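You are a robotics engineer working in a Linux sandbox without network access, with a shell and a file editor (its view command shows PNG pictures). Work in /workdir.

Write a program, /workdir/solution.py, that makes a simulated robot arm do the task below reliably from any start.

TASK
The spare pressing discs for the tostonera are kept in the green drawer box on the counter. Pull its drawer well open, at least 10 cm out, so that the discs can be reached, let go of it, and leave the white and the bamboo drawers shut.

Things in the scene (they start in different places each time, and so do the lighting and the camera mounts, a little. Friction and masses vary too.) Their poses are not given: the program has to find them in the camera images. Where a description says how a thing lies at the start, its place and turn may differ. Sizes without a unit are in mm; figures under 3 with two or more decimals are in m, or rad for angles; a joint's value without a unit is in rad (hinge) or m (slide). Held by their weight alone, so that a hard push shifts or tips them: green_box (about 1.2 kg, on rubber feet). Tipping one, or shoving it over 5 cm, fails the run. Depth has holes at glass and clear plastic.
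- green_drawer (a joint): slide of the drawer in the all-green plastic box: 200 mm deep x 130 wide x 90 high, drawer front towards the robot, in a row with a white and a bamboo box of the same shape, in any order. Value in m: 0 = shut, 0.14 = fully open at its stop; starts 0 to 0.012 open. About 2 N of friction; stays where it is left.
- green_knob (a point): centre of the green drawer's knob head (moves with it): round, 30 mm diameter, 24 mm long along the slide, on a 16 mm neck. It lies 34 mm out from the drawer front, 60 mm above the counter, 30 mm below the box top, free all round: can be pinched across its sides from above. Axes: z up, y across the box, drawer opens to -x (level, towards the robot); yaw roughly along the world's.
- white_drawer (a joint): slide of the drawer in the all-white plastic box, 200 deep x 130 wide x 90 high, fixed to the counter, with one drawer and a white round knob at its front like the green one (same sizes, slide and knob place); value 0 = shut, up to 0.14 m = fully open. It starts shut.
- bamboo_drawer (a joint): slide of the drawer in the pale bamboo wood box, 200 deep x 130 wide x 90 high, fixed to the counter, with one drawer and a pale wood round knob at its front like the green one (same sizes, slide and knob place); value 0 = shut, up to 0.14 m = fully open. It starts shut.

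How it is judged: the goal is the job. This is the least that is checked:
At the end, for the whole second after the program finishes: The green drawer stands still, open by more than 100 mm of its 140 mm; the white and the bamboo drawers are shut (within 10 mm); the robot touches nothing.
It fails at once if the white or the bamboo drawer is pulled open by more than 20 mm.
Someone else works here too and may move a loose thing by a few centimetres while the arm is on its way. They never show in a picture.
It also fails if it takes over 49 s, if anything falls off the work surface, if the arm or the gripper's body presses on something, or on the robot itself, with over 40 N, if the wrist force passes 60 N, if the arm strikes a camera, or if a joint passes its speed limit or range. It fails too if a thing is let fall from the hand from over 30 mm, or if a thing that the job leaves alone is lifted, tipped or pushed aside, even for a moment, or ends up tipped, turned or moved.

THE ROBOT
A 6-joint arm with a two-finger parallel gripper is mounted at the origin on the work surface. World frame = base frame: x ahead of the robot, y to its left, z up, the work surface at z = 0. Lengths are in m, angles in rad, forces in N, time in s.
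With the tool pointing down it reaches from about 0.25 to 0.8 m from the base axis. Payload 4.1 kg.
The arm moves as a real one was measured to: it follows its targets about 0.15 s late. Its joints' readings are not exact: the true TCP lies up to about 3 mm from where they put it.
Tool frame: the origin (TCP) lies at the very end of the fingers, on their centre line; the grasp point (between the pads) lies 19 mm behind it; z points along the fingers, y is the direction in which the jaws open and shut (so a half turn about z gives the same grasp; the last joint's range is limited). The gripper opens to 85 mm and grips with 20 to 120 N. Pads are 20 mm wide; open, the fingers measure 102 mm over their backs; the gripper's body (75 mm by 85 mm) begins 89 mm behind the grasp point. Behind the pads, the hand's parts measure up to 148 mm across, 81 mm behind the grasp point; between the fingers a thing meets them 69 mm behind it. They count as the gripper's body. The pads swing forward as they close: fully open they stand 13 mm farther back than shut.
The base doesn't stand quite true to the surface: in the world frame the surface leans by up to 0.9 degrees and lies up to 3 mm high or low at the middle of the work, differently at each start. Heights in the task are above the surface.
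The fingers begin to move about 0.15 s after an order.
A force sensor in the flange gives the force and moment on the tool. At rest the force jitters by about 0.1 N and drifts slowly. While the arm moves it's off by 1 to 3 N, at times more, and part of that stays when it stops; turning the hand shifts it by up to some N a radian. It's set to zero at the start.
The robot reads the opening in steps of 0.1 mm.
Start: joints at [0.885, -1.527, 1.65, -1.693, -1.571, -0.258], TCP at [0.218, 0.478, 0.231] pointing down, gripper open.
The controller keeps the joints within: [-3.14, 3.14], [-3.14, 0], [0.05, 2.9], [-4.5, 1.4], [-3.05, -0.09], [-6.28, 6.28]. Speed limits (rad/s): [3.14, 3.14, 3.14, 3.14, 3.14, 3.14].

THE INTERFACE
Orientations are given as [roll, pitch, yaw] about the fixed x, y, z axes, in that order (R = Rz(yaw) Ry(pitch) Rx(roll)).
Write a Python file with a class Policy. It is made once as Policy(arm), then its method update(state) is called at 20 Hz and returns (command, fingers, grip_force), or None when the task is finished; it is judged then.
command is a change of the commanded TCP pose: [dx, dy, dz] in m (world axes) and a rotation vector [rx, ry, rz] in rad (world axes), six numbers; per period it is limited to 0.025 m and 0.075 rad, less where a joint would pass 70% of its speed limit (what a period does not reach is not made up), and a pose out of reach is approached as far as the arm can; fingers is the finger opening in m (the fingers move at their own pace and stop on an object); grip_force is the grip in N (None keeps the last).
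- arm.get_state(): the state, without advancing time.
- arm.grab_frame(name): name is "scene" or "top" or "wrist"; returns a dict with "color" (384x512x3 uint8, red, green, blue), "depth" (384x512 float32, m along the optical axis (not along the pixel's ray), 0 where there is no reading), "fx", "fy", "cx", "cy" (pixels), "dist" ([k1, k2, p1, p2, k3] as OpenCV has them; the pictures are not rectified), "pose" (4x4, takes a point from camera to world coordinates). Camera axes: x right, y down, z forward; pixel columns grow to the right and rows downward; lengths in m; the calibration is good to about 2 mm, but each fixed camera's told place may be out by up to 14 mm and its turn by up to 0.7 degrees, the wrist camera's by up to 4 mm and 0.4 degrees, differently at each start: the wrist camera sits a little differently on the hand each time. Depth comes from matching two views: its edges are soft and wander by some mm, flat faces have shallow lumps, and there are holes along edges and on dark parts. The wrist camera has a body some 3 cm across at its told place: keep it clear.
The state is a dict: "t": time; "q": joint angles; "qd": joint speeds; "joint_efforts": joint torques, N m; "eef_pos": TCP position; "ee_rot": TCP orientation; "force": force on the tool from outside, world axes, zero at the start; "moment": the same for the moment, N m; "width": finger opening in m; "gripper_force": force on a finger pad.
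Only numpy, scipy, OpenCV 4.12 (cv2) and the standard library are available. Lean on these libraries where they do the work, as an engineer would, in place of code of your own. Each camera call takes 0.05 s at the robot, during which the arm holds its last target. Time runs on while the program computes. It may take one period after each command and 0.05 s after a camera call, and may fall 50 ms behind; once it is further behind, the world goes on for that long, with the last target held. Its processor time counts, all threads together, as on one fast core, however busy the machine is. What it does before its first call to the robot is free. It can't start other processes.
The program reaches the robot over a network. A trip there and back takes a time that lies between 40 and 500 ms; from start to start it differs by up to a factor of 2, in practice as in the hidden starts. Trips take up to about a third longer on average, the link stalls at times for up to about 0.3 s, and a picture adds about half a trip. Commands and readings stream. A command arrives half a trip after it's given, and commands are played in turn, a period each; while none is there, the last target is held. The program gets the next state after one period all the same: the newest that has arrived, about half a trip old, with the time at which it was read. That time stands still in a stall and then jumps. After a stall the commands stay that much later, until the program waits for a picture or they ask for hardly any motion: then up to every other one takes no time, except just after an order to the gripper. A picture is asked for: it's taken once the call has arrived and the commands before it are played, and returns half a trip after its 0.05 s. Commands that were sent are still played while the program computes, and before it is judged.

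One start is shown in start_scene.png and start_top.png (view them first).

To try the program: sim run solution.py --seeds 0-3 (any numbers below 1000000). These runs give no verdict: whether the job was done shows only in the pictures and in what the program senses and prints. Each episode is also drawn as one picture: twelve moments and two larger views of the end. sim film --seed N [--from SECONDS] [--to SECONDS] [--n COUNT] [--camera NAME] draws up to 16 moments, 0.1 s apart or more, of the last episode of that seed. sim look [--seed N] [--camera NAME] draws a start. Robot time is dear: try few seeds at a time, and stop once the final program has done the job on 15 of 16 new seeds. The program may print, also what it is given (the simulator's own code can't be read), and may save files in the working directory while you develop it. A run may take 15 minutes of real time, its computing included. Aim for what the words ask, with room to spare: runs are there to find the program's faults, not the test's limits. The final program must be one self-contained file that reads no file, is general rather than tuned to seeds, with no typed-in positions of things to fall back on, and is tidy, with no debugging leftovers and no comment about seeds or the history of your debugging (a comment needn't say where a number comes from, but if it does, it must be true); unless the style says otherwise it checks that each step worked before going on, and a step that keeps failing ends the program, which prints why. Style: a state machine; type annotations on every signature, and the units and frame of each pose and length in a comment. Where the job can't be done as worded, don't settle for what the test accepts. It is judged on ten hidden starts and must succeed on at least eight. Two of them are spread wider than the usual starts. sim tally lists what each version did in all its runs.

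View /workdir/start_scene.png

View /workdir/start_top.png

```bash
cd /workdir; ls -la; sim --help; sim run --help; sim look --help; sim film --help; python3 -V; nproc
```

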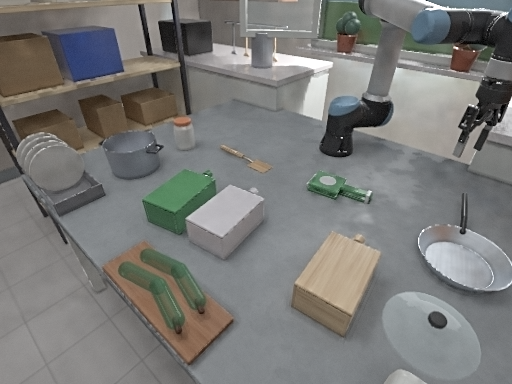

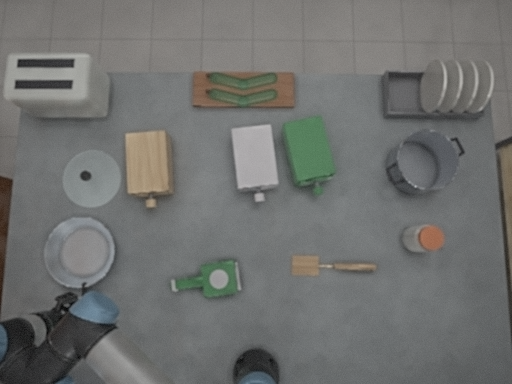

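```text
total 528
drwxr-xr-x  3 agent agent   4096 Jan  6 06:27 .
drwxr-xr-x 23 root  root    4096 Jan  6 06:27 ..
drwxr-xr-x  2 agent agent   4096 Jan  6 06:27 pics
-rw-r--r--  1 agent agent 272229 Jan  1  1970 start_scene.png
-rw-r--r--  1 agent agent 252115 Jan  1  1970 start_top.png
usage: sim [-h] {run,look,film,tally} ...

positional arguments:
  {run,look,film,tally}

options:
  -h, --help            show this help message and exit
usage: sim run [-h] [--seeds SEEDS] [--film] program

positional arguments:
  program

options:
  -h, --help     show this help message and exit
  --seeds SEEDS
  --film
usage: sim look [-h] [--seed SEED] [--camera CAMERA]

options:
  -h, --help       show this help message and exit
  --seed SEED
  --camera CAMERA
usage: sim film [-h] [--seed SEED] [--from START] [--to STOP] [--n N]
                [--camera CAMERA]

options:
  -h, --help       show this help message and exit
  --seed SEED
  --from START
  --to STOP
  --n N
  --camera CAMERA
Python 3.13.15
4
```

```bash
cd /workdir; for s in 1 2 3 4 5 6; do sim look --seed $s --camera top; done; sim look --seed 1 --camera wrist; sim look --seed 1; ls pics; python3 -c "import cv2,scipy,numpy;print(cv2.__version__,scipy.__version__,numpy.__version__)"; python3 -c "import matplotlib"; sim tally
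```

```text
picture: /workdir/pics/look_1.png
picture: /workdir/pics/look_2.png
picture: /workdir/pics/look_3.png
picture: /workdir/pics/look_4.png
picture: /workdir/pics/look_5.png
picture: /workdir/pics/look_6.png
picture: /workdir/pics/look_7.png
picture: /workdir/pics/look_8.png
look_1.png
look_2.png
look_3.png
look_4.png
look_5.png
look_6.png
look_7.png
look_8.png
4.12.0 1.16.1 2.3.5
no runs yet
Traceback (most recent call last):
  File "<string>", line 1, in <module>
    import matplotlib
ModuleNotFoundError: No module named 'matplotlib'
```

```bash
cd /workdir; python3 -c "
import cv2,numpy as np
ims=[cv2.imread(f'pics/look_{i}.png') for i in range(1,9)]
print([i.shape for i in ims])
ims=[cv2.resize(i,(512,384)) for i in ims]+[np.zeros((384,512,3),np.uint8)]
cv2.imwrite('m.png',np.vstack([np.hstack(ims[i:i+3]) for i in (0,3,6)]))"
```

View /workdir/m.png

```text
[(384, 512, 3), (384, 512, 3), (384, 512, 3), (384, 512, 3), (384, 512, 3), (384, 512, 3), (384, 512, 3), (384, 512, 3)]
```

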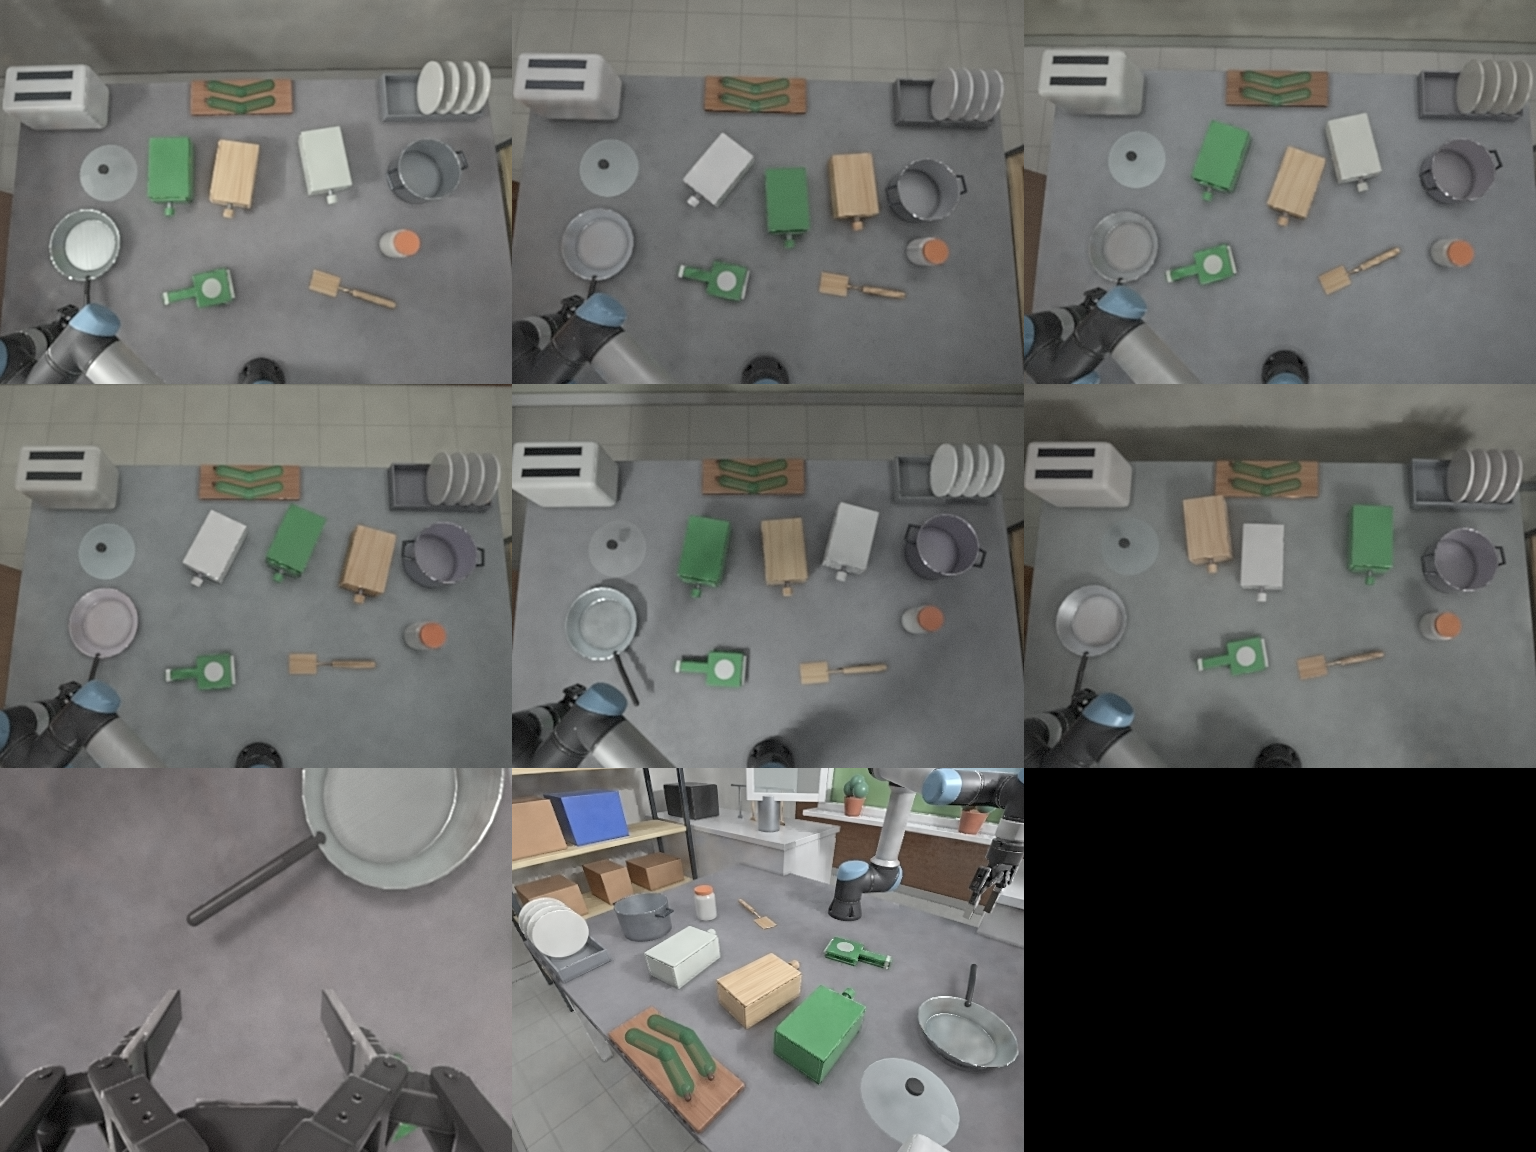

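```bash
cd /workdir; mkdir -p data; cat > probe.py <<'E'
import numpy as np, pickle, time
class Policy:
    def __init__(s, arm):
        s.arm=arm
    def update(s, st):
        print(st)
        d={}
        for n in ('top','scene','wrist'):
            d[n]=s.arm.grab_frame(n); print(n, s.arm.get_state()['t'], {k:v for k,v in d[n].items() if k not in('color','depth')})
        d['st']=st
        pickle.dump(d,open('data/p%d.pkl'%(time.time()*1000),'wb'))
        return None
E
sim run probe.py --seeds 2; ls data
```

```text
seed 2: ran (2.29 s)
  peaks (forces smoothed over 0.04 s; joint_speed as a share of its limit): {'wrist_N': 0.02, 'joint_speed': 0.0}
  printed:
    {'t': 0.0, 'q': array([ 0.884916, -1.527096,  1.649604, -1.6932  , -1.570812, -0.258084]), 'qd': array([-0.00014237, -0.00031605,  0.00043902,  0.00054969,  0.00067801,
           -0.00062202]), 'joint_efforts': array([ 6.99689895e-02, -2.53402332e+01, -2.29067467e+01, -2.54372986e+00,
           -5.98990087e-03, -3.08972701e-02]), 'eef_pos': array([0.21779486, 0.47767606, 0.23115472]), 'ee_rot': array([-3.14158118e+00,  1.04871820e-04,  1.14300000e+00]), 'force': array([0., 0., 0.]), 'moment': array([-0.00010689,  0.00101158,  0.00076283]), 'gripper_force': 0.0, 'width': 0.085412}
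    top 0.2667 {'fx': 359.9887933564606, 'fy': 359.9887933564606, 'cx': 258.16498717761334, 'cy': 198.3932962603797, 'dist': array([-0.02165899,  0.        ,  0.        ,  0.        ,  0.        ]), 'pose': array([[ 0.01307793, -0.98538746,  0.169825  ,  0.38804532],
           [-0.99980244, -0.01542892, -0.01253122,  0.00851626],
           [ 0.01496832, -0.16962756, -0.98539456,  1.22368032],
           [ 0.        ,  0.        ,  0.        ,  1.        ]])}
    scene 0.5833 {'fx': 286.86006233343215, 'fy': 286.86006233343215, 'cx': 254.80468542966088, 'cy': 192.49953372207966, 'dist': array([-0.03689055,  0.        ,  0.        ,  0.        ,  0.        ]), 'pose': array([[-0.6646888 ,  0.45706753, -0.59099753,  1.13686821],
           [ 0.74706162,  0.39668888, -0.53341997,  0.50291607],
           [-0.0093668 , -0.79606985, -0.60513226,  0.61774769],
           [ 0.        ,  0.        ,  0.        ,  1.        ]])}
    wrist 0.8833 {'fx': 306.91324187526465, 'fy': 306.91324187526465, 'cx': 255.46431868813366, 'cy': 185.71796463263973, 'dist': array([-0.02595145,  0.        ,  0.        ,  0.        ,  0.        ]), 'pose': array([[ 9.09420424e-01, -4.02323749e-01, -1.05309515e-01,
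             2.48924072e-01],
           [-4.15877734e-01, -8.80055079e-01, -2.29235182e-01,
             5.46015305e-01],
           [-4.51415916e-04,  2.52267039e-01, -9.67657552e-01,
             4.19123839e-01],
           [ 0.00000000e+00,  0.00000000e+00,  0.00000000e+00,
             1.00000000e+00]])}
1 run
p1799216921184.pkl
```

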